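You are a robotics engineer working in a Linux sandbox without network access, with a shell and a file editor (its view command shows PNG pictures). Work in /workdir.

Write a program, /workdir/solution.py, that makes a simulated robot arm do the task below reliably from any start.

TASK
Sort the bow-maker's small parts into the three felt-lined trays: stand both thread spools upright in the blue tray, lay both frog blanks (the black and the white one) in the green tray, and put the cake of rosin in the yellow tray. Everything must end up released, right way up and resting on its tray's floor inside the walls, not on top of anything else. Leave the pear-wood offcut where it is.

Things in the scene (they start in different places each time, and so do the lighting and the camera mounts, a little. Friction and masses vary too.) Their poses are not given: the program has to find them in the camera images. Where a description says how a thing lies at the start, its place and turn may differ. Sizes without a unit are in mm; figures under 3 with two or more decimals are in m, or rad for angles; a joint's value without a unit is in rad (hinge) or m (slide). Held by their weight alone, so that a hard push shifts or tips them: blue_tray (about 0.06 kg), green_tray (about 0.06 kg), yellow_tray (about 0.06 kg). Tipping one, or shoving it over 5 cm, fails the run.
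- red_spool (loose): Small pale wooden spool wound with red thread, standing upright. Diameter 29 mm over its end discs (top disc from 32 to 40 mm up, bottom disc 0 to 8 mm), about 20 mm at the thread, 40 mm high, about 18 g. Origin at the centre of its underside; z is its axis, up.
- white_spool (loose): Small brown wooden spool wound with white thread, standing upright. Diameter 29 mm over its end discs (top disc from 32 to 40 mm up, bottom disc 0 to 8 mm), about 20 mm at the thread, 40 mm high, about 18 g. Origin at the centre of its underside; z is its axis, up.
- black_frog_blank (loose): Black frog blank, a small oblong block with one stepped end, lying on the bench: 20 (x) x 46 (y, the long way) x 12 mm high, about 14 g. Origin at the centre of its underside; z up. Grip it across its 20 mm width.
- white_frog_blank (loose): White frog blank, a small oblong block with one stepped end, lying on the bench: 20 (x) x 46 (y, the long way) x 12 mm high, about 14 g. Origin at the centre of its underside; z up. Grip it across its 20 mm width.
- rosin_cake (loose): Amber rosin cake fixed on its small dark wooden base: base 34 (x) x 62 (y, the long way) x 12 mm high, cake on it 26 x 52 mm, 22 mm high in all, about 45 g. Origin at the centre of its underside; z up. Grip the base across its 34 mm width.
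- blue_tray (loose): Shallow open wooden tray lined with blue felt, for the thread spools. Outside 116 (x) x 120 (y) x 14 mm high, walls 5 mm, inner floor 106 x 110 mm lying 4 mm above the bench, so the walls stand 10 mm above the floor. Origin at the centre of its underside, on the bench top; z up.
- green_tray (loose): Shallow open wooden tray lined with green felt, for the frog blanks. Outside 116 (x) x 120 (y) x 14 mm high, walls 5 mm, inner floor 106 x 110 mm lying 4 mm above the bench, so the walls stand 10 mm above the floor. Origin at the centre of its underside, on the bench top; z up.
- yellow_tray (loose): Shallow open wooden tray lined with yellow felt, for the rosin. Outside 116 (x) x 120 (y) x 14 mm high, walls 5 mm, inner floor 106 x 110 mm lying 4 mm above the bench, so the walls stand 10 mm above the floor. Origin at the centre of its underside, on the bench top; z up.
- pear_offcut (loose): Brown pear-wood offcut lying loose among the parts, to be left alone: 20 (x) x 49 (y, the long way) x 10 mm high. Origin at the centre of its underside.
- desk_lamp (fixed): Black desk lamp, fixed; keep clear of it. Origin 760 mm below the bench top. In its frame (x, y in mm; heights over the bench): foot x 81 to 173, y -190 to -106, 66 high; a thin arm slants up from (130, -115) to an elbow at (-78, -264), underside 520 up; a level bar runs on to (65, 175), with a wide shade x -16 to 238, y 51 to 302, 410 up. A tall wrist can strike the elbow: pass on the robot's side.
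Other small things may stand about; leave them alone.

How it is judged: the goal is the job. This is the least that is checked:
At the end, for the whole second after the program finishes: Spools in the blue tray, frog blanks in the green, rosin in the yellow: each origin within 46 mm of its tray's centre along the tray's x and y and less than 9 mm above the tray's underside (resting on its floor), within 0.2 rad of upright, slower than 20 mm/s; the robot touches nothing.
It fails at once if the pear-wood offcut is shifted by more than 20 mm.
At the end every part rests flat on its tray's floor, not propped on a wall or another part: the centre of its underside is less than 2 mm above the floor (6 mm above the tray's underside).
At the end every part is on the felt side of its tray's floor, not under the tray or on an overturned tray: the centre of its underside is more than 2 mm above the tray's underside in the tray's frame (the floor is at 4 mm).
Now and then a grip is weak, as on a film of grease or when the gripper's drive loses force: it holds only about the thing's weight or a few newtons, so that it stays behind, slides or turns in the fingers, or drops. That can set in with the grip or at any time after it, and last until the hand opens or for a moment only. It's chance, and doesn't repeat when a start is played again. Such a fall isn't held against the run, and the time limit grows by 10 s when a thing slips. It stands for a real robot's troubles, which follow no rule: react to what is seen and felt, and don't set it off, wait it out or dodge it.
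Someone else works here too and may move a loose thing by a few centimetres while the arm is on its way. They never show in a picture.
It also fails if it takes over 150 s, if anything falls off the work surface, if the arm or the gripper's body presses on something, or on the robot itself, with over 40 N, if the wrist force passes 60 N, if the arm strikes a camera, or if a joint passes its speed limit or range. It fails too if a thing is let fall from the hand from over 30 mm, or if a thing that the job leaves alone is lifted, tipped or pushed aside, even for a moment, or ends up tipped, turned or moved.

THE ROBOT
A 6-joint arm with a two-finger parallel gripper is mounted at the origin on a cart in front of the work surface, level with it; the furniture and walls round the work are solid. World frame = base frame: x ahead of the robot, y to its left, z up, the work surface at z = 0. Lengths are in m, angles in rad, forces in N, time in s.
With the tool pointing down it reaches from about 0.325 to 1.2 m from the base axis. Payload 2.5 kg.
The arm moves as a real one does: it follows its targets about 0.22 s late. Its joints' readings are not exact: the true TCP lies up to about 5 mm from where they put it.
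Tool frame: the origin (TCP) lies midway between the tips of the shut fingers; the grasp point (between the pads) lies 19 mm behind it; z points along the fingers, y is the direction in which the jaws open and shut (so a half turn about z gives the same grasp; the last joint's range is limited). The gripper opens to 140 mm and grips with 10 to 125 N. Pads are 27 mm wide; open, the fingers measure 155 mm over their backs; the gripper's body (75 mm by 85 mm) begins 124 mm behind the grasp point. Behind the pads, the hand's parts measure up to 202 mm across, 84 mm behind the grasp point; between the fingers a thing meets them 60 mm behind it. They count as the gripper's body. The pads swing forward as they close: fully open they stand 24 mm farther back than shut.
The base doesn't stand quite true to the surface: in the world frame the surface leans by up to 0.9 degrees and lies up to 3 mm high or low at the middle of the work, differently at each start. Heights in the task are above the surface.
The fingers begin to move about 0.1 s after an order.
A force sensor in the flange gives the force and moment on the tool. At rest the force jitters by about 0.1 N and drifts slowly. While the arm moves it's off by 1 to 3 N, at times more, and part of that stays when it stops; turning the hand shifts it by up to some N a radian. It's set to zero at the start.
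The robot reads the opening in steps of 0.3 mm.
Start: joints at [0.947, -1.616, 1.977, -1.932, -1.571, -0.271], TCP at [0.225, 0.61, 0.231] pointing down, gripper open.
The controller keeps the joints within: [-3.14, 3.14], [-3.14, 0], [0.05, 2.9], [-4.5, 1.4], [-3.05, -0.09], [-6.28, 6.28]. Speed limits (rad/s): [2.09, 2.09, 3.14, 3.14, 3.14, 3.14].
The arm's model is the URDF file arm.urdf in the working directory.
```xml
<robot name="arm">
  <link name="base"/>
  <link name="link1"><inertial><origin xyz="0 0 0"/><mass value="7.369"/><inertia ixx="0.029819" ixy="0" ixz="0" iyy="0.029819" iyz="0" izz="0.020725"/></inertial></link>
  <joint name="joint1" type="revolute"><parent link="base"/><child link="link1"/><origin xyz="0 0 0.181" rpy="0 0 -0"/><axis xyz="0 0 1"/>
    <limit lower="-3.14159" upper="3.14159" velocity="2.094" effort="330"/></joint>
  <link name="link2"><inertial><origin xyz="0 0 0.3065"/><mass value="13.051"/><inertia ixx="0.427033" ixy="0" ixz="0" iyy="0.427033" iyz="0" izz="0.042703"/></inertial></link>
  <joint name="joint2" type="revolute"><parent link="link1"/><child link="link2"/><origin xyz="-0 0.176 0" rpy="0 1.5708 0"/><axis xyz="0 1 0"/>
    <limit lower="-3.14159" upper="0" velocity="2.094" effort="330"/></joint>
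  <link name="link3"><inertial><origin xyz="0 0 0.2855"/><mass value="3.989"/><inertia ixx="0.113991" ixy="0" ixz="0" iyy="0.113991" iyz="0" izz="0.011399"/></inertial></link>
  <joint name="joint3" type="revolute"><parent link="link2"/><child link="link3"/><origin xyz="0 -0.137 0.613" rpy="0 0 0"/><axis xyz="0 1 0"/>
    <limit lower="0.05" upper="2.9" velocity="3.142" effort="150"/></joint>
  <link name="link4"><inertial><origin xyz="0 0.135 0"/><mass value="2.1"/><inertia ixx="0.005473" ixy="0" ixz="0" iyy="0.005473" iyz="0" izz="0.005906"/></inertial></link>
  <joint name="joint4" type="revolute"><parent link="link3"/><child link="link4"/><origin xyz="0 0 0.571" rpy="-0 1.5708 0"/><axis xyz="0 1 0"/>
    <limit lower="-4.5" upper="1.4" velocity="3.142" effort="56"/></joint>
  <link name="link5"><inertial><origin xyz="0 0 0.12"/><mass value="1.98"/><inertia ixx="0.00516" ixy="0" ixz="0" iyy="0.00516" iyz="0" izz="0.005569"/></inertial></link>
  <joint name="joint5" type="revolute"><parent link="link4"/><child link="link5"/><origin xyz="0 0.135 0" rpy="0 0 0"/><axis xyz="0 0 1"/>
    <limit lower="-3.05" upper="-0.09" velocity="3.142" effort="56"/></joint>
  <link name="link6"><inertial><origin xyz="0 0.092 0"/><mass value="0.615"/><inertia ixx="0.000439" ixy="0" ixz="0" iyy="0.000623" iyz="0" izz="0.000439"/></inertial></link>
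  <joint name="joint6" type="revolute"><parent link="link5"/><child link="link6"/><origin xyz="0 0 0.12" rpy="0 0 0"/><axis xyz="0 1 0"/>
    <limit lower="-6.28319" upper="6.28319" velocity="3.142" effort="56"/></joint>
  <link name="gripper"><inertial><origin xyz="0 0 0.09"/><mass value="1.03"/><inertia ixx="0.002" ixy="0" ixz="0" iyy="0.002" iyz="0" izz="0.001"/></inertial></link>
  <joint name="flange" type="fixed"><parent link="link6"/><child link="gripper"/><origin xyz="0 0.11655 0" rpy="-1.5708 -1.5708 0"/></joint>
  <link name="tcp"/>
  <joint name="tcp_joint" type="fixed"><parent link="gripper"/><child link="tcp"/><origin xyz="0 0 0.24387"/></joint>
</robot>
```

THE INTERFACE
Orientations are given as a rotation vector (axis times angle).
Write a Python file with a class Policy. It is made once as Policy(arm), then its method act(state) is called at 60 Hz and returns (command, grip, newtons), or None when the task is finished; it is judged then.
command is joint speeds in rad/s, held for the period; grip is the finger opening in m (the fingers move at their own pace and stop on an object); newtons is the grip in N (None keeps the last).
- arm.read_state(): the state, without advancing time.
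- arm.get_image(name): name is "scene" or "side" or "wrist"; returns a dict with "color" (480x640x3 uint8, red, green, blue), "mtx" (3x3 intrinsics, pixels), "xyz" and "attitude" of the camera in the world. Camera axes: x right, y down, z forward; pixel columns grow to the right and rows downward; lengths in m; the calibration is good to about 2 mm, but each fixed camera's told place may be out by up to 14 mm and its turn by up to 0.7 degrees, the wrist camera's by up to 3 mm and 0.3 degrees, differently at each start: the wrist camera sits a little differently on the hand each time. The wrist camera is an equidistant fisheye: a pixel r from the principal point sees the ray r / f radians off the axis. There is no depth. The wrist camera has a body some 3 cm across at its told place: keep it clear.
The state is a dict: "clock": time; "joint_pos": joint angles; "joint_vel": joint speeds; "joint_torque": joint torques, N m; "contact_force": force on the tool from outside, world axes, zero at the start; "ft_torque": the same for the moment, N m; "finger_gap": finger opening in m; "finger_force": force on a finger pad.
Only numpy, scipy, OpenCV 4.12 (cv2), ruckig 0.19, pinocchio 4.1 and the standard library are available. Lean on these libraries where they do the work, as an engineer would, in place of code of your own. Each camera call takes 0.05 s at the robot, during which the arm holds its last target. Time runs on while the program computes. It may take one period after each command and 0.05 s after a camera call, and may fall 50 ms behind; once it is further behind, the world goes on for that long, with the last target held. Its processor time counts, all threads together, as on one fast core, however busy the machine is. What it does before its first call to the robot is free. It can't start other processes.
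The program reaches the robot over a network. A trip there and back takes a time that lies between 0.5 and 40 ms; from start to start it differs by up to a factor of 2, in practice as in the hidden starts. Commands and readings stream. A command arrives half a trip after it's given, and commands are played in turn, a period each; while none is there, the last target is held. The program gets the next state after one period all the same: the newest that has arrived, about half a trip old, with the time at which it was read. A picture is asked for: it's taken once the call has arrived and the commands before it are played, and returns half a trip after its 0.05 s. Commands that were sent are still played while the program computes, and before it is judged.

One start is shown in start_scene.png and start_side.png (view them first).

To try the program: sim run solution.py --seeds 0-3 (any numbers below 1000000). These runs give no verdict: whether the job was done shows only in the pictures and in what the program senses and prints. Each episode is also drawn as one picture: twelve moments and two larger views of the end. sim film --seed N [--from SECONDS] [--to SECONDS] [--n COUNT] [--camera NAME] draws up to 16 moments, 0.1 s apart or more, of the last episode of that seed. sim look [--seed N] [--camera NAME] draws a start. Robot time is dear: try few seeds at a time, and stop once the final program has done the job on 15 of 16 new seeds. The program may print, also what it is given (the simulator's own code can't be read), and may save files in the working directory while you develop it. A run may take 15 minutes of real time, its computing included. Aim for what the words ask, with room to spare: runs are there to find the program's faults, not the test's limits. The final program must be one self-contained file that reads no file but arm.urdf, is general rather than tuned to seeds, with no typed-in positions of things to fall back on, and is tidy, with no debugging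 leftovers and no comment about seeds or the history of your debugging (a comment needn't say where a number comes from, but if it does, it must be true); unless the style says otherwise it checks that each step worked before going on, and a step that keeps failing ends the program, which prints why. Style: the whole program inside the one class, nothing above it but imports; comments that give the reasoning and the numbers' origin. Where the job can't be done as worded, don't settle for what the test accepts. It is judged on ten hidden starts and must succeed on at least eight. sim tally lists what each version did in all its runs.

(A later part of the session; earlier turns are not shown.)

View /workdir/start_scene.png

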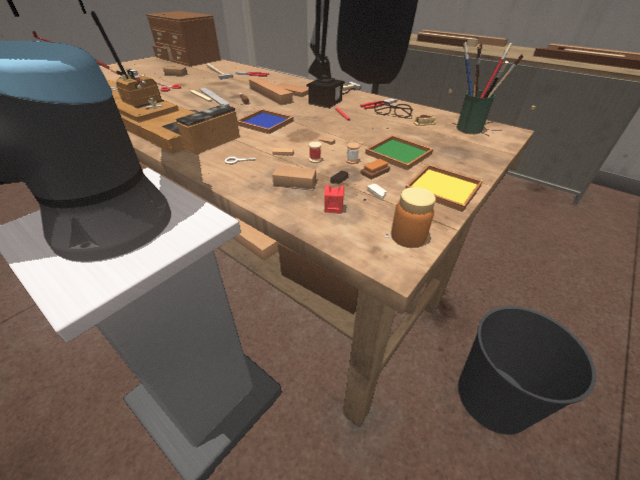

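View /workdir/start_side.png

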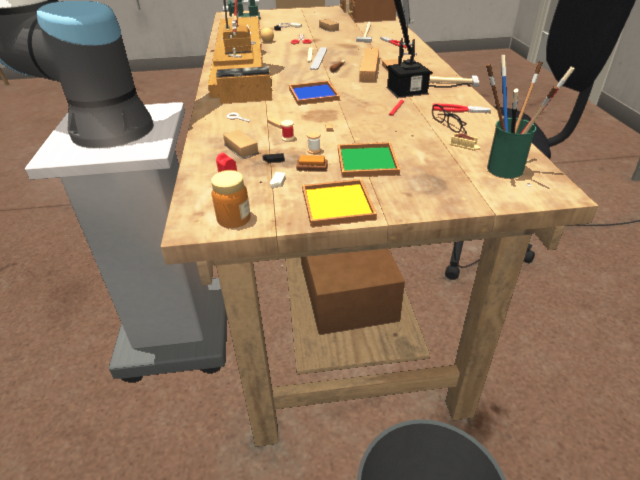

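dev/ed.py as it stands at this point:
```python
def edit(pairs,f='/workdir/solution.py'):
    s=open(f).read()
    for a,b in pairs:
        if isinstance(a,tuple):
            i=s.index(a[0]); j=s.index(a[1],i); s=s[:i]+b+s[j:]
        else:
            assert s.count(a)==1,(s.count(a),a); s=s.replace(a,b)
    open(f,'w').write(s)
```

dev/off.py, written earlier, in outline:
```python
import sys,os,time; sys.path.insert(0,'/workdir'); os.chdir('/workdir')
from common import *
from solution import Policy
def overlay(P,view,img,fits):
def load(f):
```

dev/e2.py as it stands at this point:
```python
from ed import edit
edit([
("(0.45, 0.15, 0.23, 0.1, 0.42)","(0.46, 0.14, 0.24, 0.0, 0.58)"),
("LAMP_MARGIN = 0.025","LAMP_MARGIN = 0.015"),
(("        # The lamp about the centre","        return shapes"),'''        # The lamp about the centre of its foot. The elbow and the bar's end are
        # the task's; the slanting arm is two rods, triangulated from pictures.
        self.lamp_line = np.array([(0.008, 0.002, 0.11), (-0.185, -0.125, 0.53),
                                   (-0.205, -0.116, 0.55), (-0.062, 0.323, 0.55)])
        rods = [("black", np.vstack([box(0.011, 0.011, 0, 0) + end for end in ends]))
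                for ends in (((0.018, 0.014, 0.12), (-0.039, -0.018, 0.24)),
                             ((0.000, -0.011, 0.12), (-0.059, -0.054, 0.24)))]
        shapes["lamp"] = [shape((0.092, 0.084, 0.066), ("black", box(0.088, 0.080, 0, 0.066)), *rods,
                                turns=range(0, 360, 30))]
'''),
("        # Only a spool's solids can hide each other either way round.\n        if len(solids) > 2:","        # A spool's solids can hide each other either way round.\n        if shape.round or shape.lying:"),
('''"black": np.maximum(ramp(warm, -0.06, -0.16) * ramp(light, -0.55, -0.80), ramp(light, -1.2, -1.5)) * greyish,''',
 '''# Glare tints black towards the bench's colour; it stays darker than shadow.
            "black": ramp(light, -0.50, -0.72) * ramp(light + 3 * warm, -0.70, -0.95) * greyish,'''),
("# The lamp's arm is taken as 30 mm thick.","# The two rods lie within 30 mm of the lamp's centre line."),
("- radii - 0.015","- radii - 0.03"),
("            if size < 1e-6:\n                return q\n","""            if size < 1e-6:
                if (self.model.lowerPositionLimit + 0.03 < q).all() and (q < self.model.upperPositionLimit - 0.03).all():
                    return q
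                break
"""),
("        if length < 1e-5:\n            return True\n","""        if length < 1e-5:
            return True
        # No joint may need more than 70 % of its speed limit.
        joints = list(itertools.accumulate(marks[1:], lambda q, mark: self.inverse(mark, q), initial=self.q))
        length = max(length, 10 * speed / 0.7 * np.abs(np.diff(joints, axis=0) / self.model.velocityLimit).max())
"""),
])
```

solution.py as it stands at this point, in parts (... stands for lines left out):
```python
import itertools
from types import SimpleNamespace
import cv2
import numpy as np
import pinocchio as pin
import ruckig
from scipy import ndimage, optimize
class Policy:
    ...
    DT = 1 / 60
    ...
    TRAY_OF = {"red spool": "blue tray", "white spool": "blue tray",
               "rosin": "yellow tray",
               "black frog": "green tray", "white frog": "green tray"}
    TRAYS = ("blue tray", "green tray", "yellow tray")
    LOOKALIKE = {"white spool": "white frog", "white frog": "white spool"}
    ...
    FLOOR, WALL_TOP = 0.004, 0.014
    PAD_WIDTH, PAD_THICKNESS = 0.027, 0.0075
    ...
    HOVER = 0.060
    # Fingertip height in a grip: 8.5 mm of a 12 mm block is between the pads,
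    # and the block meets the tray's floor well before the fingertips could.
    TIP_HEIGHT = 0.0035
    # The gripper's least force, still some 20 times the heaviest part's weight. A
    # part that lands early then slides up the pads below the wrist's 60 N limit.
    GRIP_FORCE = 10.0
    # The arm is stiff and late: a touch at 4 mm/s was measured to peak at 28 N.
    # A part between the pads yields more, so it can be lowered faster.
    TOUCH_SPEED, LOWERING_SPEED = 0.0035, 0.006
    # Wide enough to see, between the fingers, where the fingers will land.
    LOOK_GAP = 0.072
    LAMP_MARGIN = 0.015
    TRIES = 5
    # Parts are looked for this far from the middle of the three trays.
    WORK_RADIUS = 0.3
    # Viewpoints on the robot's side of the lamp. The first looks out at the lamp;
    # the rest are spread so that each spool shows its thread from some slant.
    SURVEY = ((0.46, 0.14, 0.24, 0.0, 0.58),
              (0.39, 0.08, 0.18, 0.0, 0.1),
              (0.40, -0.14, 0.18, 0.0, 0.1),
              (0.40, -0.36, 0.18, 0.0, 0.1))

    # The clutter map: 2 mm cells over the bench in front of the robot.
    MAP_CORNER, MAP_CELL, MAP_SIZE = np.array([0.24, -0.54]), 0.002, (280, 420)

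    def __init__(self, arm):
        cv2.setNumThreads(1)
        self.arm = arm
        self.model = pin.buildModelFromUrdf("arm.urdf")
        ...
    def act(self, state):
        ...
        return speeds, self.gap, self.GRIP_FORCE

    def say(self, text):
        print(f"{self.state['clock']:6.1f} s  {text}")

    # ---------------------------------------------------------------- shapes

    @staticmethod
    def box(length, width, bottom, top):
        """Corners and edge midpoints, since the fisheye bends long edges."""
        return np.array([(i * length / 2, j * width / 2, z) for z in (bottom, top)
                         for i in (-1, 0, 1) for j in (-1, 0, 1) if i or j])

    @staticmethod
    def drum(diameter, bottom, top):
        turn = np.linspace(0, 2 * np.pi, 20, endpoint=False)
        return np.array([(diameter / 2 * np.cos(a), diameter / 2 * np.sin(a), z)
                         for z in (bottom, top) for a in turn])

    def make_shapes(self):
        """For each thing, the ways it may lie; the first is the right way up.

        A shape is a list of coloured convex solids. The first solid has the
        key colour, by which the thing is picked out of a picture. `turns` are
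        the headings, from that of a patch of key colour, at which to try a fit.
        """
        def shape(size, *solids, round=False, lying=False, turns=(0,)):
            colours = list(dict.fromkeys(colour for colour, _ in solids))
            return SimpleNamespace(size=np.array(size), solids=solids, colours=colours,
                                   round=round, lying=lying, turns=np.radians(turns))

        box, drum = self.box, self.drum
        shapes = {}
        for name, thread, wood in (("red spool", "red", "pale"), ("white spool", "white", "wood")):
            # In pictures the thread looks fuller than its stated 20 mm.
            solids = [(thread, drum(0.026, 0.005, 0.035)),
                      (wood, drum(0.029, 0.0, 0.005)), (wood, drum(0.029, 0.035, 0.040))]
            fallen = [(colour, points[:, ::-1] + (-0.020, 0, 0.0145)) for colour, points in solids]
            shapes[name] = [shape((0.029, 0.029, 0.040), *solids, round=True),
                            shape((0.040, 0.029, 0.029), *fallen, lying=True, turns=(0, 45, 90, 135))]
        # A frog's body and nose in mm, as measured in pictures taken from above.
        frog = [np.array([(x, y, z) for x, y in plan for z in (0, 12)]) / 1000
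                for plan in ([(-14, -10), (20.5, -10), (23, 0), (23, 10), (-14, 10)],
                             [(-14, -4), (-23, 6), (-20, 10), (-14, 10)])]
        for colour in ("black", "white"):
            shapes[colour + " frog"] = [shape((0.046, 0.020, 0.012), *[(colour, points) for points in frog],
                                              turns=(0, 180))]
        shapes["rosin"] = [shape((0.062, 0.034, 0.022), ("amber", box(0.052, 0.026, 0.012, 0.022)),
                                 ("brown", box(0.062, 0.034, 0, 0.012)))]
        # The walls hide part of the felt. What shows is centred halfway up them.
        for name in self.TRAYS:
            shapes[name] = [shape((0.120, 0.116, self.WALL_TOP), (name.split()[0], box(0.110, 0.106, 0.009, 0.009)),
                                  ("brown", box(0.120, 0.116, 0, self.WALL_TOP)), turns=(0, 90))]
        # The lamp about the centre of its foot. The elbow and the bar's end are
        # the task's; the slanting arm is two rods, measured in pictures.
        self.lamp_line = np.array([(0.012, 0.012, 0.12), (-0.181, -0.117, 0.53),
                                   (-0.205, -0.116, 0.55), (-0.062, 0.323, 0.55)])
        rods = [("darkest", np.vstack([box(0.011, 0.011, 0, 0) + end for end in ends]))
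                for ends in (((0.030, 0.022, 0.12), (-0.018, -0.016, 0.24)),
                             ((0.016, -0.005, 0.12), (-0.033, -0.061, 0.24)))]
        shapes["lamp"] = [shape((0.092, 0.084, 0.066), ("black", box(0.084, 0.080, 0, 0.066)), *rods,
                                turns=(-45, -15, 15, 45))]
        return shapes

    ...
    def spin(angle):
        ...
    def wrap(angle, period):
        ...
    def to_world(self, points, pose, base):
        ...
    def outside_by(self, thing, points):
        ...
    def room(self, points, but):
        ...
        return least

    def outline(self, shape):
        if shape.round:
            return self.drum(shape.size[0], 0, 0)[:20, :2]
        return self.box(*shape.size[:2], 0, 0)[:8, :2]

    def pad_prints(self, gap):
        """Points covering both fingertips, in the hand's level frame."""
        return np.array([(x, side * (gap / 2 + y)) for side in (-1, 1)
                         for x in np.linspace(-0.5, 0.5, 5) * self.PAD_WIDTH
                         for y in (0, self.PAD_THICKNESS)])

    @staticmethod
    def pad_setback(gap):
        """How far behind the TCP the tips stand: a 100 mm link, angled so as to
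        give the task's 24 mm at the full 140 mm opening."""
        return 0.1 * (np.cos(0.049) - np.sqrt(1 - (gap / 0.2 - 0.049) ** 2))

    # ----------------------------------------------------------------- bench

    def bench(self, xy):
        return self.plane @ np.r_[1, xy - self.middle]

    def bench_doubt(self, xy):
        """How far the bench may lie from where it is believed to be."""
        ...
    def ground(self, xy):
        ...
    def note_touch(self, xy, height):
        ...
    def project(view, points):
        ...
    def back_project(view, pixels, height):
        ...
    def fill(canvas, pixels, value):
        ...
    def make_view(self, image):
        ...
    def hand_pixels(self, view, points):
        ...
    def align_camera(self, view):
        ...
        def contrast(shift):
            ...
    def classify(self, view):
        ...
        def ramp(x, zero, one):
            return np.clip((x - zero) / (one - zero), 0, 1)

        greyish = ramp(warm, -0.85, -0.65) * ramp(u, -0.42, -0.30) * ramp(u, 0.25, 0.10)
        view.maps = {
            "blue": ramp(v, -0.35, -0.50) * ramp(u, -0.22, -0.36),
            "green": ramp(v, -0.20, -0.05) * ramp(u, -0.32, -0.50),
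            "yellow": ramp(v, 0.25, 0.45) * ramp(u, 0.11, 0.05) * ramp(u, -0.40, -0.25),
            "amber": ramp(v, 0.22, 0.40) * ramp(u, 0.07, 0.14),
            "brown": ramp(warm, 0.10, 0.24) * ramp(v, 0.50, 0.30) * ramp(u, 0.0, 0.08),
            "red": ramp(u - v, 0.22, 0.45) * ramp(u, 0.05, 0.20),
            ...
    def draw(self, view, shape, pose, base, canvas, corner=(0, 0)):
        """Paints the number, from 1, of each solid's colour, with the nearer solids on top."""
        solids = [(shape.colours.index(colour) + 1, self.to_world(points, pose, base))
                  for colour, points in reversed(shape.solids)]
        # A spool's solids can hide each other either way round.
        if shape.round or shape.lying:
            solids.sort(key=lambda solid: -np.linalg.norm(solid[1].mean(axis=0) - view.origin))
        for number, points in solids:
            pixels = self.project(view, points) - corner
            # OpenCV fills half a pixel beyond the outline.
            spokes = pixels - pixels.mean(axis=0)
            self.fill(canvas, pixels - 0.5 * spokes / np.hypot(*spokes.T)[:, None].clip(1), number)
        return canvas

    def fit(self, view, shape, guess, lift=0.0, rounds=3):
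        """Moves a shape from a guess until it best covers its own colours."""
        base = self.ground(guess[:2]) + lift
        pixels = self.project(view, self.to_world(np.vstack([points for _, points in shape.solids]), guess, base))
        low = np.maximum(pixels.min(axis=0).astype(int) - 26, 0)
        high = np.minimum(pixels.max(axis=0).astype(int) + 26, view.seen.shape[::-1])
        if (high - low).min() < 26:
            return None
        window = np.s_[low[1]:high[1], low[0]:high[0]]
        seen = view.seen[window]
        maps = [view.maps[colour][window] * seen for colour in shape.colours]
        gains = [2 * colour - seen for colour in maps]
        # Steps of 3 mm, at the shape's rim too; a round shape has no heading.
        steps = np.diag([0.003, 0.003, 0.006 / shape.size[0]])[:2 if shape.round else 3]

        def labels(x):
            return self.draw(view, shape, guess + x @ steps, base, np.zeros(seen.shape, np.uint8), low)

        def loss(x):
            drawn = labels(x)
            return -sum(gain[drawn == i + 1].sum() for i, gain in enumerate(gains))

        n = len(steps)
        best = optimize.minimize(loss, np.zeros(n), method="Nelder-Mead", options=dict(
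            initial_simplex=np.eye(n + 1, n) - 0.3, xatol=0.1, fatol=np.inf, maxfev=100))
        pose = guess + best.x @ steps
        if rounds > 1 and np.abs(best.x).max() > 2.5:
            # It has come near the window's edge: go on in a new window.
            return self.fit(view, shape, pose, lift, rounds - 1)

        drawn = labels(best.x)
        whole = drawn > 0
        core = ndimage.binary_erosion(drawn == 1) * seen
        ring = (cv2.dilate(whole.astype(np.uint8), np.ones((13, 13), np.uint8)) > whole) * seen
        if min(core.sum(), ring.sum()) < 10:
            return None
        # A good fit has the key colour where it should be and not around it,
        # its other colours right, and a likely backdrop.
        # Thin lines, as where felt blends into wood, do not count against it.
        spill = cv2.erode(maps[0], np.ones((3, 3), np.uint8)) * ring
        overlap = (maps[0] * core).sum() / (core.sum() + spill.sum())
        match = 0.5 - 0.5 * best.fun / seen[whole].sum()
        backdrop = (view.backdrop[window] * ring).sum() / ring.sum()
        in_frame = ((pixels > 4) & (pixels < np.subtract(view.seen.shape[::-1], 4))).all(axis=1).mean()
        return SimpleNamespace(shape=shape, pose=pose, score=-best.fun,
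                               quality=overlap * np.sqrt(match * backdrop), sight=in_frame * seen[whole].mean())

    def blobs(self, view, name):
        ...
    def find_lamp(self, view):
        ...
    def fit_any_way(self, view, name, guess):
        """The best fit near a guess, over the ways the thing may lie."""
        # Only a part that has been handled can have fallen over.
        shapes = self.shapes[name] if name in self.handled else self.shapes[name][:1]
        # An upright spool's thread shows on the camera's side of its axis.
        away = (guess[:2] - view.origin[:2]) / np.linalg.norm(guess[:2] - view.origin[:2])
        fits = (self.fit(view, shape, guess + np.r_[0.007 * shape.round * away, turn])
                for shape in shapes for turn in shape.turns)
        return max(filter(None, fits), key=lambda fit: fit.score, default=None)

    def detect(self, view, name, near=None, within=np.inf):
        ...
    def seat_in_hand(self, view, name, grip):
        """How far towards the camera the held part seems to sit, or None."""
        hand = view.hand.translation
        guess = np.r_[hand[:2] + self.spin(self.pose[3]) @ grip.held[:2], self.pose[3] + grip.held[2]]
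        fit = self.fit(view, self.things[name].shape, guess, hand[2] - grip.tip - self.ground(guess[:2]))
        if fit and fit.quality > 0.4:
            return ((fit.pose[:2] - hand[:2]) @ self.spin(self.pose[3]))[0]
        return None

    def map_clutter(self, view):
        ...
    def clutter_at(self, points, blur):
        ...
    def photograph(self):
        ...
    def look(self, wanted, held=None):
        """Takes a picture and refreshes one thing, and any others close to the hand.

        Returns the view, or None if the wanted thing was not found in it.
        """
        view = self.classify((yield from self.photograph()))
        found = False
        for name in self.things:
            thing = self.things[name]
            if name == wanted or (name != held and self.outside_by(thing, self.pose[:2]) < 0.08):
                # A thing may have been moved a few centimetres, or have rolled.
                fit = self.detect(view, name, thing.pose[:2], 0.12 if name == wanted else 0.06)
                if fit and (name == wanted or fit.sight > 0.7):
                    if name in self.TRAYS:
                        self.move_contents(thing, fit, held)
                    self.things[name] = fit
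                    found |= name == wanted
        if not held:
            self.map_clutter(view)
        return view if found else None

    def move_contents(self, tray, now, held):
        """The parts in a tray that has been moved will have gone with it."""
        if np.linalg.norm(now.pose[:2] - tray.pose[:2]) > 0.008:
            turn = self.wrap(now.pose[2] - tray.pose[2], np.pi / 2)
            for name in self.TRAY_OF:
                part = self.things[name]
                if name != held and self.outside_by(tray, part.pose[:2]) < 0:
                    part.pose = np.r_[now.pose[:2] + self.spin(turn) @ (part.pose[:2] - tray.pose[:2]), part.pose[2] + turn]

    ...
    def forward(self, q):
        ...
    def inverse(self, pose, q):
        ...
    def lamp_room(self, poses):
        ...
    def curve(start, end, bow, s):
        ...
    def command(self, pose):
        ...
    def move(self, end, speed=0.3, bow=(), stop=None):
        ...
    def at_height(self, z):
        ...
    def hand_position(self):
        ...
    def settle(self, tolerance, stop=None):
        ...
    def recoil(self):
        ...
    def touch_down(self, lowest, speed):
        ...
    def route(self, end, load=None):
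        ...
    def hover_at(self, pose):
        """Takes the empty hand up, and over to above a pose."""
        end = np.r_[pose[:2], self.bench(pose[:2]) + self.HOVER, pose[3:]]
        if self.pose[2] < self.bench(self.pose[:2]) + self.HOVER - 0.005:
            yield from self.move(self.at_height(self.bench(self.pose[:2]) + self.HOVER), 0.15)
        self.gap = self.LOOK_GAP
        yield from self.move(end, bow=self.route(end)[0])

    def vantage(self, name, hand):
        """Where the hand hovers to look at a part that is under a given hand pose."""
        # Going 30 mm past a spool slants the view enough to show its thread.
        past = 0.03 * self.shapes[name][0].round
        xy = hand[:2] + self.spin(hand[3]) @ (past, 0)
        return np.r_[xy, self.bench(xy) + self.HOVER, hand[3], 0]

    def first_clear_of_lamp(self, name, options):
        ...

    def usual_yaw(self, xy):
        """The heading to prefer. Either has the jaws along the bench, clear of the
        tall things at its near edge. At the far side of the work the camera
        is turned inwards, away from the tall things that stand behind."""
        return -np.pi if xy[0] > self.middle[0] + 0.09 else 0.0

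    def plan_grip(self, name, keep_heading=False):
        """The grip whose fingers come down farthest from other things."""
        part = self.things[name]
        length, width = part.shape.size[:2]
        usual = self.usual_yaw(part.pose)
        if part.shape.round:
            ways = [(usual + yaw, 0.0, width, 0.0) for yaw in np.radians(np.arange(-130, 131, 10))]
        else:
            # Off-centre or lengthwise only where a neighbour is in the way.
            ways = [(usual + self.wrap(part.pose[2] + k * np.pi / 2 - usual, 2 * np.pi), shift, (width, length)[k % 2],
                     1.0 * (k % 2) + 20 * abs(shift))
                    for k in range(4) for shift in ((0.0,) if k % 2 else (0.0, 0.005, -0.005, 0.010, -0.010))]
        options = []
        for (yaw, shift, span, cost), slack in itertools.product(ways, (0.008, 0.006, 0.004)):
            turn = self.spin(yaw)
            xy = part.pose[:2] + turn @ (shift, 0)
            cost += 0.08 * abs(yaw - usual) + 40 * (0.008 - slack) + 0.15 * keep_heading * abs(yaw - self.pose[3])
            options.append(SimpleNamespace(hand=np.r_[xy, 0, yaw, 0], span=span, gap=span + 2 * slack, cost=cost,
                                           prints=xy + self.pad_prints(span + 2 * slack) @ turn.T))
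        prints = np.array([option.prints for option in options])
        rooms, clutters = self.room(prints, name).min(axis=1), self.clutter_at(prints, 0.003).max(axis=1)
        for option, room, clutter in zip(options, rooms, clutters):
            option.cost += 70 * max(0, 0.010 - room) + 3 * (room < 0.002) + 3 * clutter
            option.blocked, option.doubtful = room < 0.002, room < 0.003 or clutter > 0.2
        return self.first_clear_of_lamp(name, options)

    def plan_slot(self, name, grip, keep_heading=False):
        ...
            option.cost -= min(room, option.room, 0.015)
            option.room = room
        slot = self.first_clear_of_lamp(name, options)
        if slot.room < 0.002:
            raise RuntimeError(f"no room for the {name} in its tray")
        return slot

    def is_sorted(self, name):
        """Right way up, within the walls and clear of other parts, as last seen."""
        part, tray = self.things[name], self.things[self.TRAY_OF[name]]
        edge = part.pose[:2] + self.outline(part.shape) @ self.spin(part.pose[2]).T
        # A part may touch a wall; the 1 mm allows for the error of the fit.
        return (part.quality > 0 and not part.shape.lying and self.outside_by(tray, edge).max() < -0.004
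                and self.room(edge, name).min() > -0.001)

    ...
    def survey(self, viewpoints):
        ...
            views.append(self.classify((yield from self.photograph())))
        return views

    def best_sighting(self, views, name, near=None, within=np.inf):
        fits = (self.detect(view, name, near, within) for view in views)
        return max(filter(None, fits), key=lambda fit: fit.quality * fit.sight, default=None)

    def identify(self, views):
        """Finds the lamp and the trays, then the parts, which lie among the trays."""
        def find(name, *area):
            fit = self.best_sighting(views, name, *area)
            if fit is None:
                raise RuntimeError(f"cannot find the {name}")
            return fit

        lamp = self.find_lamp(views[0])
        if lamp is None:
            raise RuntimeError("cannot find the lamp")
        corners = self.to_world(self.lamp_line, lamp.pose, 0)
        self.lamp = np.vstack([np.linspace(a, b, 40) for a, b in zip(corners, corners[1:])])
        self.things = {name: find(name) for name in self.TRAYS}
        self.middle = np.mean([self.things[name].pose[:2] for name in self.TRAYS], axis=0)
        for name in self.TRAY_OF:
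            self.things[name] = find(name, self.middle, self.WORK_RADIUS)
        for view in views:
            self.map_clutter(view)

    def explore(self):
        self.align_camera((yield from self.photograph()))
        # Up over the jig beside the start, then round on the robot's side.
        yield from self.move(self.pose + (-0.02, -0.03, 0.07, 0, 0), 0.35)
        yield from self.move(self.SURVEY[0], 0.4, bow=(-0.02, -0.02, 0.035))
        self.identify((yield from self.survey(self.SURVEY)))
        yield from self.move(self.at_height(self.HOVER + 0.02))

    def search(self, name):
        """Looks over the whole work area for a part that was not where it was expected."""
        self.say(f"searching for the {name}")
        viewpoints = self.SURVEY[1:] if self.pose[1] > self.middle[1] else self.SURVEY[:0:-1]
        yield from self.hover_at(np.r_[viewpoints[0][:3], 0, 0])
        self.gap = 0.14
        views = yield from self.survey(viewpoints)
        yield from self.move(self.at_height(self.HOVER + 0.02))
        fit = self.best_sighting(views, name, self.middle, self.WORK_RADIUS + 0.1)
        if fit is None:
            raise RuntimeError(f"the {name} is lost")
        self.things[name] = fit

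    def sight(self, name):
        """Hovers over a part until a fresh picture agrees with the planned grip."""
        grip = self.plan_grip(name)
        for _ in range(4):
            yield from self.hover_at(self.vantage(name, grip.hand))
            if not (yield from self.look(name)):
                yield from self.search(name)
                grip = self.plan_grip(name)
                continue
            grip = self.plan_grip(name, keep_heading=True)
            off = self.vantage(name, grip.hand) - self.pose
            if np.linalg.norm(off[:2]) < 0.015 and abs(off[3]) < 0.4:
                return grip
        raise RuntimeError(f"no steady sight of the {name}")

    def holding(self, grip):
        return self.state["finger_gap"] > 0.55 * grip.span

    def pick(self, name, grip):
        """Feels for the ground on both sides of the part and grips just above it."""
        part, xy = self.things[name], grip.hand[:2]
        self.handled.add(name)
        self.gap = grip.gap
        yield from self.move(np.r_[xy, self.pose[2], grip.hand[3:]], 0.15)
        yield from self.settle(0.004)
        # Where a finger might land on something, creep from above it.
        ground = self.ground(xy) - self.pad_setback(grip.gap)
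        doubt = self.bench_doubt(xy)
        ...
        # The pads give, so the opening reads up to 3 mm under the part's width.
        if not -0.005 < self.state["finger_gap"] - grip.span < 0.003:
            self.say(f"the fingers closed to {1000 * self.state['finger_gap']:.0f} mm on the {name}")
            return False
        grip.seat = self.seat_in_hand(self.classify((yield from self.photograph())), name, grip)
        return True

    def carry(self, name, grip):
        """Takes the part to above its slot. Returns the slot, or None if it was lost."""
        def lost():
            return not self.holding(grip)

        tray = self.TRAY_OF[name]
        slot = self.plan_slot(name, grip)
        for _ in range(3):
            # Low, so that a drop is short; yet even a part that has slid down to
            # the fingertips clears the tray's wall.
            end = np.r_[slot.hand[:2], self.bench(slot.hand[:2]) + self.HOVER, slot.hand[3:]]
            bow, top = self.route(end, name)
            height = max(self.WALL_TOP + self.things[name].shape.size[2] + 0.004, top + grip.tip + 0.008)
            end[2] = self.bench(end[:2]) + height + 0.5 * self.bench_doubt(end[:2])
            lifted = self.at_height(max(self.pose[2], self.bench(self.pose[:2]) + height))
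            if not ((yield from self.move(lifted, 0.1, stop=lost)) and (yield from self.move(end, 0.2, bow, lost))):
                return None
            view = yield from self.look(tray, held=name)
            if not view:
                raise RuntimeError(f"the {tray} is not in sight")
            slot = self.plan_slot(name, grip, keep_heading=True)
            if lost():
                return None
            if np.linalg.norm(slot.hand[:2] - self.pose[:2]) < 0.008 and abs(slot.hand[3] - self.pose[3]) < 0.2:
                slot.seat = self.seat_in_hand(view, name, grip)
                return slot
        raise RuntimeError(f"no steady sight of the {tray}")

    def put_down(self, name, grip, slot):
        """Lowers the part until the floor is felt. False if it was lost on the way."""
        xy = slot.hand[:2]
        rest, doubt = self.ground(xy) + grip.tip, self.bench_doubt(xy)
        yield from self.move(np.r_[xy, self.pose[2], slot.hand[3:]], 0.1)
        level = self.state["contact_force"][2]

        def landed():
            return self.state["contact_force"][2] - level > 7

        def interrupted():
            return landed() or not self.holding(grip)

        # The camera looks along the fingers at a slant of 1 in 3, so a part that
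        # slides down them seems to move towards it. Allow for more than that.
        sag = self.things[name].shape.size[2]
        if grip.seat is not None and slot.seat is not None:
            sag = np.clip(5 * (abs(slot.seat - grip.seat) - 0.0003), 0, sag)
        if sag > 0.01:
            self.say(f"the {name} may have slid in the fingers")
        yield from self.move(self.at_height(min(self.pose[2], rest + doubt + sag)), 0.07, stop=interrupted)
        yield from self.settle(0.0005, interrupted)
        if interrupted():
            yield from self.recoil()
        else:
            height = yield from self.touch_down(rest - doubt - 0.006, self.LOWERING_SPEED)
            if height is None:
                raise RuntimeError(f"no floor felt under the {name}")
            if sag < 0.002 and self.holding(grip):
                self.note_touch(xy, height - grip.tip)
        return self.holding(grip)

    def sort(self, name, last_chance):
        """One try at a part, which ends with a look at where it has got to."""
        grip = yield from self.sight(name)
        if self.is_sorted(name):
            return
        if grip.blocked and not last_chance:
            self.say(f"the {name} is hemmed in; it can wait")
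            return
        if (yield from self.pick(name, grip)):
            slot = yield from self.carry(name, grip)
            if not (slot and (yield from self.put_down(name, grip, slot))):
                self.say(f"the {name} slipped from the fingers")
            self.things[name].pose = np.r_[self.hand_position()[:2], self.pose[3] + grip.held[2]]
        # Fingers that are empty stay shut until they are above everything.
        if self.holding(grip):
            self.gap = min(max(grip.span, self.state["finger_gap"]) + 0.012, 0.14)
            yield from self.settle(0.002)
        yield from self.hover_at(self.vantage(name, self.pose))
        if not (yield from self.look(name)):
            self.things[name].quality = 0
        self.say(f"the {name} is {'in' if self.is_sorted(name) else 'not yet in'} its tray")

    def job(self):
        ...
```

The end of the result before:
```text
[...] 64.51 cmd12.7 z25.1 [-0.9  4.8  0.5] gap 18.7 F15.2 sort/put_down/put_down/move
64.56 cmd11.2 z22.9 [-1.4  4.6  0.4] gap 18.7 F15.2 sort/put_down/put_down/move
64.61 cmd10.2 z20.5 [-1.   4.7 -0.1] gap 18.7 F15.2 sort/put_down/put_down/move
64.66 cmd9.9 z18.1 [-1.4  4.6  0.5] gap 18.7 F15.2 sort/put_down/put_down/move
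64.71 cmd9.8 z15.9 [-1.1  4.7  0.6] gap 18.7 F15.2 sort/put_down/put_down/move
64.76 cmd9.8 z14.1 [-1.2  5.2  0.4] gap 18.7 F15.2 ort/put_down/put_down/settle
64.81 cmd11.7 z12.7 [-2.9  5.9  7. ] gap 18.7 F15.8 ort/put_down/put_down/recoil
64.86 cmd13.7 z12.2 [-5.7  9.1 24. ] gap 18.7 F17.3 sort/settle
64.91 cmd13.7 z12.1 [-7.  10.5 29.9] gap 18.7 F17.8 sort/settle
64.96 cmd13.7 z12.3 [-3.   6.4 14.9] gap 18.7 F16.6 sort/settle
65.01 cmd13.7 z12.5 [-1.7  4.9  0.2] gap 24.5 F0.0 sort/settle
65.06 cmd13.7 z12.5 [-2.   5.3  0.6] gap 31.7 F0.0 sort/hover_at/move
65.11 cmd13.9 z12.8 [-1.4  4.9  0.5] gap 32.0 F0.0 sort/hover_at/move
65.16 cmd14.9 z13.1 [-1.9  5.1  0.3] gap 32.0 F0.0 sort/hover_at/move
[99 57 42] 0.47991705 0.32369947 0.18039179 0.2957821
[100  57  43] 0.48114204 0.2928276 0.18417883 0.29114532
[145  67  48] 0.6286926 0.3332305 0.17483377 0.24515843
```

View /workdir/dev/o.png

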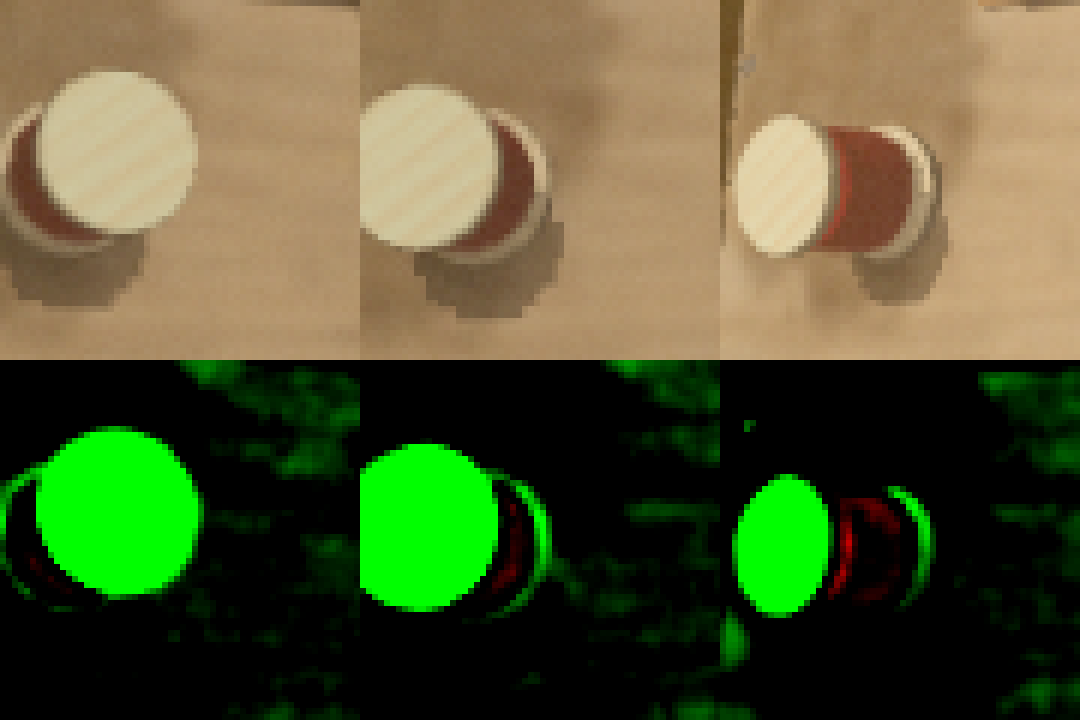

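```bash
cd /workdir; cp solution.py dev/v1.py; cat > dev/e9.py <<'E'
from ed import edit
edit([
("""    # A part between the pads yields more, so it can be lowered faster.
    TOUCH_SPEED, LOWERING_SPEED = 0.0035, 0.006""","""    # A part between the pads yields more, so it can be lowered faster.
    TOUCH_SPEED, LOWERING_SPEED = 0.0035, 0.005"""),
("""    # The clutter map:""","""    # Closer viewpoints in between, for a part that has been missed.
    SEARCH = ((0.40, -0.03, 0.12, 0.0, 0.1), (0.40, -0.25, 0.12, 0.0, 0.1))

    # A toppled spool is stood up by gripping it with the hand pitched 45 degrees
    # one way and releasing it pitched 45 degrees the other. Both times the hand
    # leans to the robot's right, the one side on which nothing tall stands.
    LEAN, LEAN_HEADING = np.pi / 4, -np.pi / 2

    # The clutter map:"""),
('("white spool", "white", "wood")','("white spool", "grey", "wood")'),
("""            shapes[colour + " frog"] = [shape((0.046, 0.020, 0.012), *[(colour, points) for points in frog],
                                              turns=(0, 180))]
""","""            flat = [(colour, points) for points in frog]
            upside_down = [(colour, points * (1, -1, 1)) for points in frog]
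            shapes[colour + " frog"] = [shape((0.046, 0.020, 0.012), *flat, turns=(0, 180)),
                                        shape((0.046, 0.020, 0.012), *upside_down, lying=True, turns=(0, 180)),
                                        shape((0.046, 0.012, 0.020), (colour, box(0.042, 0.012, 0, 0.020)), lying=True)]
"""),
("        if shape.round or shape.lying:","        if len(solids) > 2:"),
('''"red": ramp(u - v, 0.22, 0.45) * ramp(u, 0.05, 0.20),''','''# Thread is seen on a shaded side, where glare washes its colour out.
            "red": ramp(u - v, 0.10, 0.24) * ramp(u, 0.12, 0.22),
            "grey": ramp(warm, -0.10, -0.22) * ramp(light, -1.0, -0.80) * greyish,'''),
("""        match = 0.5 - 0.5 * best.fun / seen[whole].sum()
""","""        rest = (drawn > 1) * seen
        match = (maps[-1] * rest).sum() / max(rest.sum(), 1) if len(maps) > 1 else overlap
"""),
("        return max(filter(None, fits), key=lambda fit: fit.score, default=None)\n\n    def detect","        # It takes a clearly better fit to believe that a part has fallen over.\n        return max(filter(None, fits), key=lambda fit: fit.score - 0.08 * abs(fit.score) * fit.shape.lying, default=None)\n\n    def detect"),
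(("    def pad_prints(","    @staticmethod\n    def pad_setback"),'''    def pad_prints(self, gap, pitch=0.0):
        """Points under both fingertips, in the hand's level frame. Pitched fingers
        are still as low as a spool 45 mm back from their tips."""
        back, front = -self.PAD_WIDTH / 2, self.PAD_WIDTH / 2
        reach = np.linspace(back - 0.032 * (pitch > 0), front + 0.032 * (pitch < 0), 7)
        return np.array([(x, side * (gap / 2 + y)) for side in (-1, 1) for x in reach for y in (0, self.PAD_THICKNESS)])

'''),
(("    @staticmethod\n    def pad_setback","    # ----------------------------------------------------------------- bench"),'''    @staticmethod
    def pad_setback(gap):
        """How far behind the TCP the tips stand: a 100 mm link, angled so as to
        give the task's 24 mm at the full 140 mm opening."""
        return 0.1 * (np.cos(0.049) - np.sqrt(1 - (gap / 0.2 - 0.049) ** 2))

    def tip_drop(self, gap, pitch):
        """How far below the TCP the fingers' lowest corner hangs."""
        return self.PAD_WIDTH / 2 * abs(np.sin(pitch)) - self.pad_setback(gap) * np.cos(pitch)

'''),
("""                        self.move_contents(thing, fit, held)
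                    self.things[name] = fit
""","""                        self.move_contents(thing, fit, held)
                    self.update(name, fit)
"""),
("    def move_contents(",'''    def update(self, name, fit):
        """Stores a sighting. A toppled spool's heading is made to point to its top."""
        if name in self.things and fit.shape.lying and self.shapes[name][0].round:
            # Its ends look alike, but it topples top first from where it stood or fell.
            before = self.things[name]
            top = self.spin(before.pose[2])[:, 0] if before.shape.lying else fit.pose[:2] - before.pose[:2]
            fit.pose[2] += np.pi * (top @ self.spin(fit.pose[2])[:, 0] < 0)
        self.things[name] = fit

    def move_contents('''),
("    def vantage(self, name, hand):","    def vantage(self, name, hand, farther=0.0):"),
("        past = 0.03 * self.shapes[name][0].round\n","        past = 0.03 * self.things[name].shape.round + farther\n"),
(("    def plan_grip(","    def is_sorted("),'''    def ways_to_grip(self, part):
        """Each way as (yaw, pitch, shift along the pads, width gripped, cost)."""
        length, width = part.shape.size[:2]
        if part.shape.round:
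            return [(yaw, 0.0, 0.0, width, 0.0) for yaw in np.radians(np.arange(0, 360, 10))]
        across, lengthwise = part.pose[2] + np.array([0, np.pi]), part.pose[2] + np.array([0.5, -0.5]) * np.pi
        if not part.shape.lying:
            # Off-centre or lengthwise only where a neighbour is in the way.
            return ([(yaw, 0.0, shift, width, 20 * abs(shift)) for yaw in across
                     for shift in (0.0, 0.005, -0.005, 0.010, -0.010)]
                    + [(yaw, 0.0, 0.0, length, 1.0) for yaw in lengthwise])
        # A toppled spool is first laid in its tray, top towards the lean. From
        # there the pitched pads, shifted a little, cover its top disc.
        ways = [(yaw, 0.0, 0.0, length, 1.5) for yaw in lengthwise]
        ways += [(yaw, 0.0, shift, width, 2.0) for yaw in across for shift in (0.005, -0.005)]
        if abs(self.wrap(part.pose[2] - self.LEAN_HEADING, 2 * np.pi)) < 0.4:
            ways.append((part.pose[2], -self.LEAN, 0.0025, width, 0.0))
        return ways

    def plan_grip(self, name, keep_heading=False):
        """The grip whose fingers come down farthest from other things."""
        part = self.things[name]
        if part.shape.lying and not self.shapes[name][0].round:
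            raise RuntimeError(f"the {name} has turned over, and only a spool can be righted")
        usual = self.usual_yaw(part.pose)
        options = []
        for (yaw, pitch, shift, span, cost), slack in itertools.product(self.ways_to_grip(part), (0.008, 0.006, 0.004)):
            yaw = usual + self.wrap(yaw - usual, 2 * np.pi)
            turn = self.spin(yaw)
            xy = part.pose[:2] + turn @ (shift, 0)
            cost += 0.08 * abs(yaw - usual) + 40 * (0.008 - slack) + 0.15 * keep_heading * abs(yaw - self.pose[3])
            options.append(SimpleNamespace(hand=np.r_[xy, 0, yaw, pitch], span=span, gap=span + 2 * slack, cost=cost,
                                           prints=xy + self.pad_prints(span + 2 * slack, pitch) @ turn.T))
        prints = np.array([option.prints for option in options])
        rooms, clutters = self.room(prints, name).min(axis=1), self.clutter_at(prints, 0.003).max(axis=1)
        for option, room, clutter in zip(options, rooms, clutters):
            option.cost += 70 * max(0, 0.010 - room) + 3 * (room < 0.002) + 3 * clutter
            option.blocked, option.doubtful = room < 0.002 or clutter > 0.7, room < 0.003 or clutter > 0.2
        return self.first_clear_of_lamp(name, options)

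    def plan_slot(self, name, grip, keep_heading=False):
        """The place in the tray that leaves most room round the part and the fingers."""
        tray, shape = self.things[self.TRAY_OF[name]], self.things[name].shape
        mate_to_come = any(other != name and goal == self.TRAY_OF[name] and not self.is_sorted(other)
                           for other, goal in self.TRAY_OF.items())
        offset, twist, pitch = grip.held[:2], grip.held[2], -grip.hand[4]
        body = self.outline(shape)
        if shape.lying:
            # Leave room for the grip that will stand it up.
            body = np.vstack([body, self.pad_prints(shape.size[1] + 0.008, -self.LEAN)])
        prints = np.vstack([offset + body @ self.spin(twist).T, self.pad_prints(grip.span + 0.012, pitch)])
        usual = self.usual_yaw(tray.pose)
        yaws = usual + self.wrap(tray.pose[2] + np.arange(4) * np.pi / 2 - usual, 2 * np.pi)
        if shape.lying or pitch:
            lean = yaws + (np.pi if pitch else twist)
            yaws = yaws[[np.cos(lean - self.LEAN_HEADING).argmax()]]
        options = []
        for yaw, dx, dy in itertools.product(yaws, *[(0, 0.012, -0.012, 0.022, -0.022, 0.028, -0.028)] * 2):
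            turn = self.spin(yaw)
            slot = turn @ (dx, dy)
            xy = tray.pose[:2] + slot - turn @ offset
            option = SimpleNamespace(hand=np.r_[xy, 0, yaw, pitch], prints=xy + prints @ turn.T, room=np.inf)
            if mate_to_come:
                mate = SimpleNamespace(shape=shape, pose=np.r_[tray.pose[:2] - slot, yaw + twist])
                option.room = self.outside_by(mate, option.prints).min()
            option.cost = 0.004 * abs(yaw - usual) + 0.03 * np.hypot(dx, dy)
            if keep_heading:
                option.cost += 0.005 * abs(yaw - self.pose[3]) + 0.1 * np.linalg.norm(xy - self.pose[:2])
            options.append(option)
        rooms = self.room(np.array([option.prints for option in options]), name).min(axis=1)
        for option, room in zip(options, rooms):
            option.cost += (room < 0.002) - min(room, option.room, 0.015)
            option.room = room
        slot = self.first_clear_of_lamp(name, options)
        if slot.room < 0.002:
            raise RuntimeError(f"no room for the {name} in its tray")
        return slot

'''),
(("    def identify(","    def holding("),'''    def identify(self, views):
        """Finds the lamp and the trays, then the parts, which lie among the trays."""
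        lamp = self.find_lamp(views[0])
        if lamp is None:
            raise RuntimeError("cannot find the lamp")
        corners = self.to_world(self.lamp_line, lamp.pose, 0)
        self.lamp = np.vstack([np.linspace(a, b, 40) for a, b in zip(corners, corners[1:])])
        for name in self.TRAYS:
            tray = self.best_sighting(views, name)
            if tray is None:
                raise RuntimeError(f"cannot find the {name}")
            self.things[name] = tray
        self.middle = np.mean([self.things[name].pose[:2] for name in self.TRAYS], axis=0)
        for name in self.TRAY_OF:
            part = self.best_sighting(views, name, self.middle, self.WORK_RADIUS)
            if part:
                self.things[name] = part
        for view in views:
            self.map_clutter(view)

    def explore(self):
        self.align_camera((yield from self.photograph()))
        # Up over the jig beside the start, then round on the robot's side.
        yield from self.move(self.pose + (-0.02, -0.03, 0.07, 0, 0), 0.35)
        yield from self.move(self.SURVEY[0], 0.4, bow=(-0.02, -0.02, 0.035))
        self.identify((yield from self.survey(self.SURVEY)))
        yield from self.move(self.at_height(self.HOVER + 0.02) + (0.02, 0.04, 0, 0, -self.pose[4]))
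        for name in self.TRAY_OF:
            if name not in self.things:
                yield from self.search(name)

    def search(self, name):
        """Looks over the whole work area for a part that was not where it was expected."""
        self.say(f"searching for the {name}")
        yield from self.hover_at(np.array(self.SEARCH[0]))
        self.gap = 0.14
        for viewpoint in self.SEARCH + self.SURVEY[:0:-1]:
            fit = self.best_sighting((yield from self.survey([viewpoint])), name, self.middle, self.WORK_RADIUS + 0.05)
            if fit:
                self.update(name, fit)
                yield from self.move(self.SEARCH[0])
                yield from self.move(self.at_height(self.HOVER + 0.02))
                return
        raise RuntimeError(f"the {name} is lost")

    def sight(self, name):
        """Hovers over a part until a fresh picture agrees with the planned grip."""
        grip, farther = self.plan_grip(name), 0.0
        for _ in range(5):
            yield from self.hover_at(self.vantage(name, grip.hand, farther))
            if (yield from self.look(name)):
                grip = self.plan_grip(name, keep_heading=True)
                off = self.vantage(name, grip.hand, farther) - self.pose
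                if np.linalg.norm(off[:2]) < 0.015 and abs(off[3]) < 0.4:
                    return grip
            elif not farther:
                # From a little way off, the fingers, shadow and glare fall elsewhere.
                farther = 0.015 if self.things[name].shape.round else -0.04
            else:
                yield from self.search(name)
                grip, farther = self.plan_grip(name), 0.0
        raise RuntimeError(f"no steady sight of the {name}")

'''),
(("    def holding(","    def carry("),'''    def holding(self, name, grip):
        """Whether the part is between the fingers; if so, notes where it now is."""
        held = self.state["finger_gap"] > 0.55 * grip.span
        if held:
            xy = self.hand_position()[:2] + self.spin(self.pose[3]) @ grip.held[:2]
            self.things[name].pose = np.r_[xy, self.pose[3] + grip.held[2]]
        return held

    def pick(self, name, grip):
        """Feels for the ground on both sides of the part and grips just above it."""
        part, xy, pitch = self.things[name], grip.hand[:2], grip.hand[4]
        self.handled.add(name)
        self.gap = grip.gap
        yield from self.move(np.r_[xy, self.pose[2], grip.hand[3:]], 0.2)
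        yield from self.settle(0.004)
        expected, doubt = self.ground(xy) + self.tip_drop(grip.gap, pitch), self.bench_doubt(xy)
        # Where a finger might land on something, creep from above it.
        yield from self.move(self.at_height(expected + doubt + self.WALL_TOP * grip.doubtful), 0.12)
        yield from self.settle(0.0005)
        touch = yield from self.touch_down(expected - doubt - 0.006, self.TOUCH_SPEED)
        if touch is None:
            raise RuntimeError(f"no bench felt beside the {name}")
        felt = touch - self.tip_drop(grip.gap, pitch)
        if not pitch:
            self.note_touch(xy, felt)
        yield from self.move(self.at_height(felt + self.TIP_HEIGHT + self.tip_drop(grip.span, pitch)), 0.05)
        self.gap = 0.0
        yield from self.settle(0.0005)
        # The pads give, so the opening reads up to 3 mm under the part's width.
        if not -0.005 < self.state["finger_gap"] - grip.span < 0.003:
            self.say(f"the fingers closed to {1000 * self.state['finger_gap']:.0f} mm on the {name}")
            return False

        # Where the part sits in the hand: the jaws have centred and squared it.
        # `rise` is the TCP's height above the part's underside at release.
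        along = ((part.pose[:2] - xy) @ self.spin(grip.hand[3]))[0]
        if pitch:
            grip.rise, grip.held, grip.seat = part.shape.size[0] / 2 - along, np.zeros(3), None
            part.shape = self.shapes[name][0]
        else:
            twist = 0 if part.shape.round else np.pi / 2 * np.round((part.pose[2] - grip.hand[3]) / (np.pi / 2))
            grip.rise, grip.held = self.pose[2] - self.ground(xy), np.array([along, 0, twist])
            grip.seat = self.seat_in_hand(self.classify((yield from self.photograph())), name, grip)
        return True

'''),
("""        def lost():
            return not self.holding(grip)""","""        def lost():
            return not self.holding(name, grip)"""),
("top + grip.tip + 0.008","top + grip.rise + 0.008"),
("hand[2] - grip.tip - self","hand[2] - grip.rise - self"),
("self.ground(xy) + grip.tip, self","self.ground(xy) + grip.rise, self"),
("return landed() or not self.holding(grip)","return not self.holding(name, grip) or landed()"),
("""            if sag < 0.002 and self.holding(grip):
                self.note_touch(xy, height - grip.tip)
        return self.holding(grip)""","""            # In a weak grip the part slides up, and it is the fingertips that touch.
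            if sag < 0.002 and self.state["finger_force"] > 0.7 * self.GRIP_FORCE:
                self.note_touch(xy, height - grip.rise)
        return self.holding(name, grip)"""),
("        if sag > 0.01:\n","        if sag > 0.01 and grip.seat is not None:\n"),
(("            self.things[name].pose = np.r_[self.hand_position()[:2], self.pose[3] + grip.held[2]]\n        # Fingers","        if not (yield from self.look(name)):\n            self.things"),'''        # Fingers that are empty stay shut until they are above everything.
        if self.state["finger_gap"] > 0.004:
            self.gap = max(grip.span, self.state["finger_gap"]) + 0.012
            yield from self.settle(0.002)
        yield from self.hover_at(self.vantage(name, np.r_[self.things[name].pose[:2], self.pose[2:]]))
'''),
])
E
cd dev; python3 e9.py; cd ..; cat > dev/replay.py <<'E'
from off import *
from multiprocessing import Pool
def one(f):
    A=load(f); I=[x for x in A if x[0]=='i']
    if len(I)<5: return ''
    P=Policy(None); P.camera_shift=I[1][3]; V=[]
    for _,st,im,sh,pl in I[1:5]: P.state=st; V.append(P.classify(P.make_view(im)))
    P.identify(V); o=f[-10:-4]+' '
    for n in P.TRAY_OF:
        if n not in P.things: o+=n+' MISSING '; continue
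        t=P.things[n]; good=[]; bad=[0]
        for v in V:
            for g in P.blobs(v,n):
                if np.linalg.norm(g[:2]-P.middle)>.35: continue
                x=P.fit_any_way(v,n,g)
                if x and x.sight>.5: (good if np.linalg.norm(x.pose[:2]-t.pose[:2])<.03 else bad).append(x.quality)
        o+='| %s %s x%.2f '%(n[0]+n.split()[-1][0],' '.join('%.2f'%q for q in good),max(bad))
    o+='\n      '
    for i,x in enumerate(A[:-1]):
        if x[0]=='i' and A[i+1][0]=='t':
            _,st,im,sh,pl=x; P.state=st; P.plane=pl; P.things=dict(A[i+1][1]); v=P.classify(P.make_view(im)); P.handled=set(P.TRAY_OF)
            n=min(P.TRAY_OF,key=lambda n:np.linalg.norm(P.things[n].pose[:2]-v.hand.translation[:2]))
            if st['finger_gap']>.065:
                d=P.detect(v,n,P.things[n].pose[:2],.12); o+='%s %s '%(n[0]+n.split()[-1][0],d and '%.2f%s'%(d.quality,'LYING'*d.shape.lying))
            else:
                n=min(P.TRAYS,key=lambda n:np.linalg.norm(P.things[n].pose[:2]-v.hand.translation[:2])); t=P.things[n]; true=t.pose.copy(); a=np.random.rand()*6.3
                t.pose=true+(.035*np.cos(a),.035*np.sin(a),.1); d=P.detect(v,n,t.pose[:2],.12); o+='[T %s] '%(d and '%.2f e%.0f'%(d.quality,np.linalg.norm(d.pose[:2]-true[:2])*1e3))
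    return o
if __name__=='__main__':
    with Pool(4) as p: print('\n'.join(p.map(one,logs()[int(sys.argv[1]):])))
E
OMP_NUM_THREADS=1 OPENBLAS_NUM_THREADS=1 python3 dev/replay.py 4
```

```text
204991 | rs 0.91 0.94 x0.36 | ws 0.88 0.74 x0.23 | rr 0.93 0.77 0.84 0.85 x0.19 | bf 0.25 0.46 0.93 x0.00 | wf 0.88 0.98 0.91 x0.26 
      rs 0.79 [T 0.58 e1] rs 0.76 ws 0.81 [T 0.60 e1] ws 0.67 rr 0.75 [T 0.59 e1] rr 0.74 bf 0.93 [T 0.75 e1] bf 0.97 wf 0.95 [T 0.69 e1] wf 0.95 ws 0.66 ws None ws None ws None wf 0.99 [T 0.74 e1] wf 0.90 bf None 
815920 | rs 0.94 0.93 0.94 0.92 x0.37 | ws 0.91 0.87 0.89 x0.46 | rr 0.83 0.89 0.85 x0.00 | bf 0.80 0.96 0.96 x0.00 | wf 0.96 0.92 0.99 0.98 x0.47 
      rs 0.77 [T 0.61 e1] rs 0.86 ws 0.90 [T 0.66 e0] rs None rr 0.85 [T 0.58 e0] rr 0.70 bf 0.97 [T 0.75 e0] bf 0.92 wf 0.93 [T 0.69 e0] wf 0.99 
816192 | rs 0.93 0.97 x0.22 | ws 0.74 0.84 x0.26 | rr 0.84 0.85 0.81 x0.17 | bf 0.91 0.95 0.99 x0.24 | wf 0.93 0.88 0.97 0.97 x0.50 
      
303983 | rs 0.86 0.94 x0.38 | ws 0.94 0.88 x0.32 | rr 0.89 0.86 0.87 0.84 x0.16 | bf 0.92 0.94 0.91 x0.33 | wf 0.98 0.95 0.98 0.94 x0.19 
      rs 0.89 [T 0.62 e1] rs 0.85 ws 0.95 [T 0.70 e0] rs 0.71 rr 0.86 [T 0.57 e0] rr 0.82 bf 0.99 [T 0.76 e0] bf 0.95 wf 0.92 [T 0.70 e0] wf 0.89 
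304150 | rs 0.93 0.97 x0.22 | ws 0.74 0.84 x0.26 | rr 0.84 0.85 0.81 x0.17 | bf 0.91 0.95 0.99 x0.24 | wf 0.93 0.88 0.97 0.97 x0.50 
      rs 0.94 [T 0.59 e0] rs 0.92 ws 0.81 [T 0.68 e0] [T 0.70 e0] rs None rr 0.85 [T 0.57 e0] rr 0.82 bf 0.99 [T 0.77 e0] bf 0.94 wf 0.97 [T 0.70 e0] wf 0.96 
304283 | rs 0.88 0.88 0.95 x0.23 | ws 0.95 0.90 0.94 0.83 x0.32 | rr 0.82 0.84 0.85 x0.20 | bf 0.94 0.97 0.95 x0.25 | wf 0.98 0.98 0.98 x0.48 
      rs 0.92 [T 0.64 e0] rs 0.89 ws 0.87 [T 0.69 e0] rs None rr 0.87 [T 0.57 e1] rr 0.81 bf 0.97 [T 0.77 e0] bf 0.92 wf 0.99 [T 0.70 e0] wf 0.98 
304488 | rs 0.95 0.92 0.96 0.95 x0.37 | ws 0.87 0.78 x0.74 | rr 0.84 0.84 0.82 x0.00 | bf 0.98 0.99 0.94 0.96 x0.28 | wf 0.94 0.99 0.98 x0.49 
      rs 0.87 rs 0.87 [T 0.66 e0] rs 0.88 ws 0.92 [T 0.69 e0] rs None rr 0.87 [T 0.57 e0] rr 0.83 bf 0.99 [T 0.77 e0] bf 0.92 wf 0.95 [T 0.70 e0] wf 0.77 
579657 | rs 0.78 0.72 0.69 x0.37 | ws 0.94 0.93 0.92 0.74 x0.32 | rr 0.73 0.77 0.78 x0.00 | bf 0.93 0.81 0.64 x0.00 | wf 0.91 0.98 0.86 x0.42 
      
582898 | rs 0.93 0.93 x0.23 | ws 0.95 0.95 0.97 0.95 x0.30 | rr 0.83 0.87 0.83 x0.16 | bf 0.93 0.92 0.93 x0.27 | wf 0.95 0.96 0.95 x0.35 
      rs 0.96 [T 0.61 e1] rs 0.92 ws 0.92 [T 0.70 e0] rs None rr 0.87 [T 0.56 e0] rr 0.82 bf 0.99 [T 0.74 e0] bf 0.96 wf 0.95 [T 0.70 e0] wf 0.98
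```

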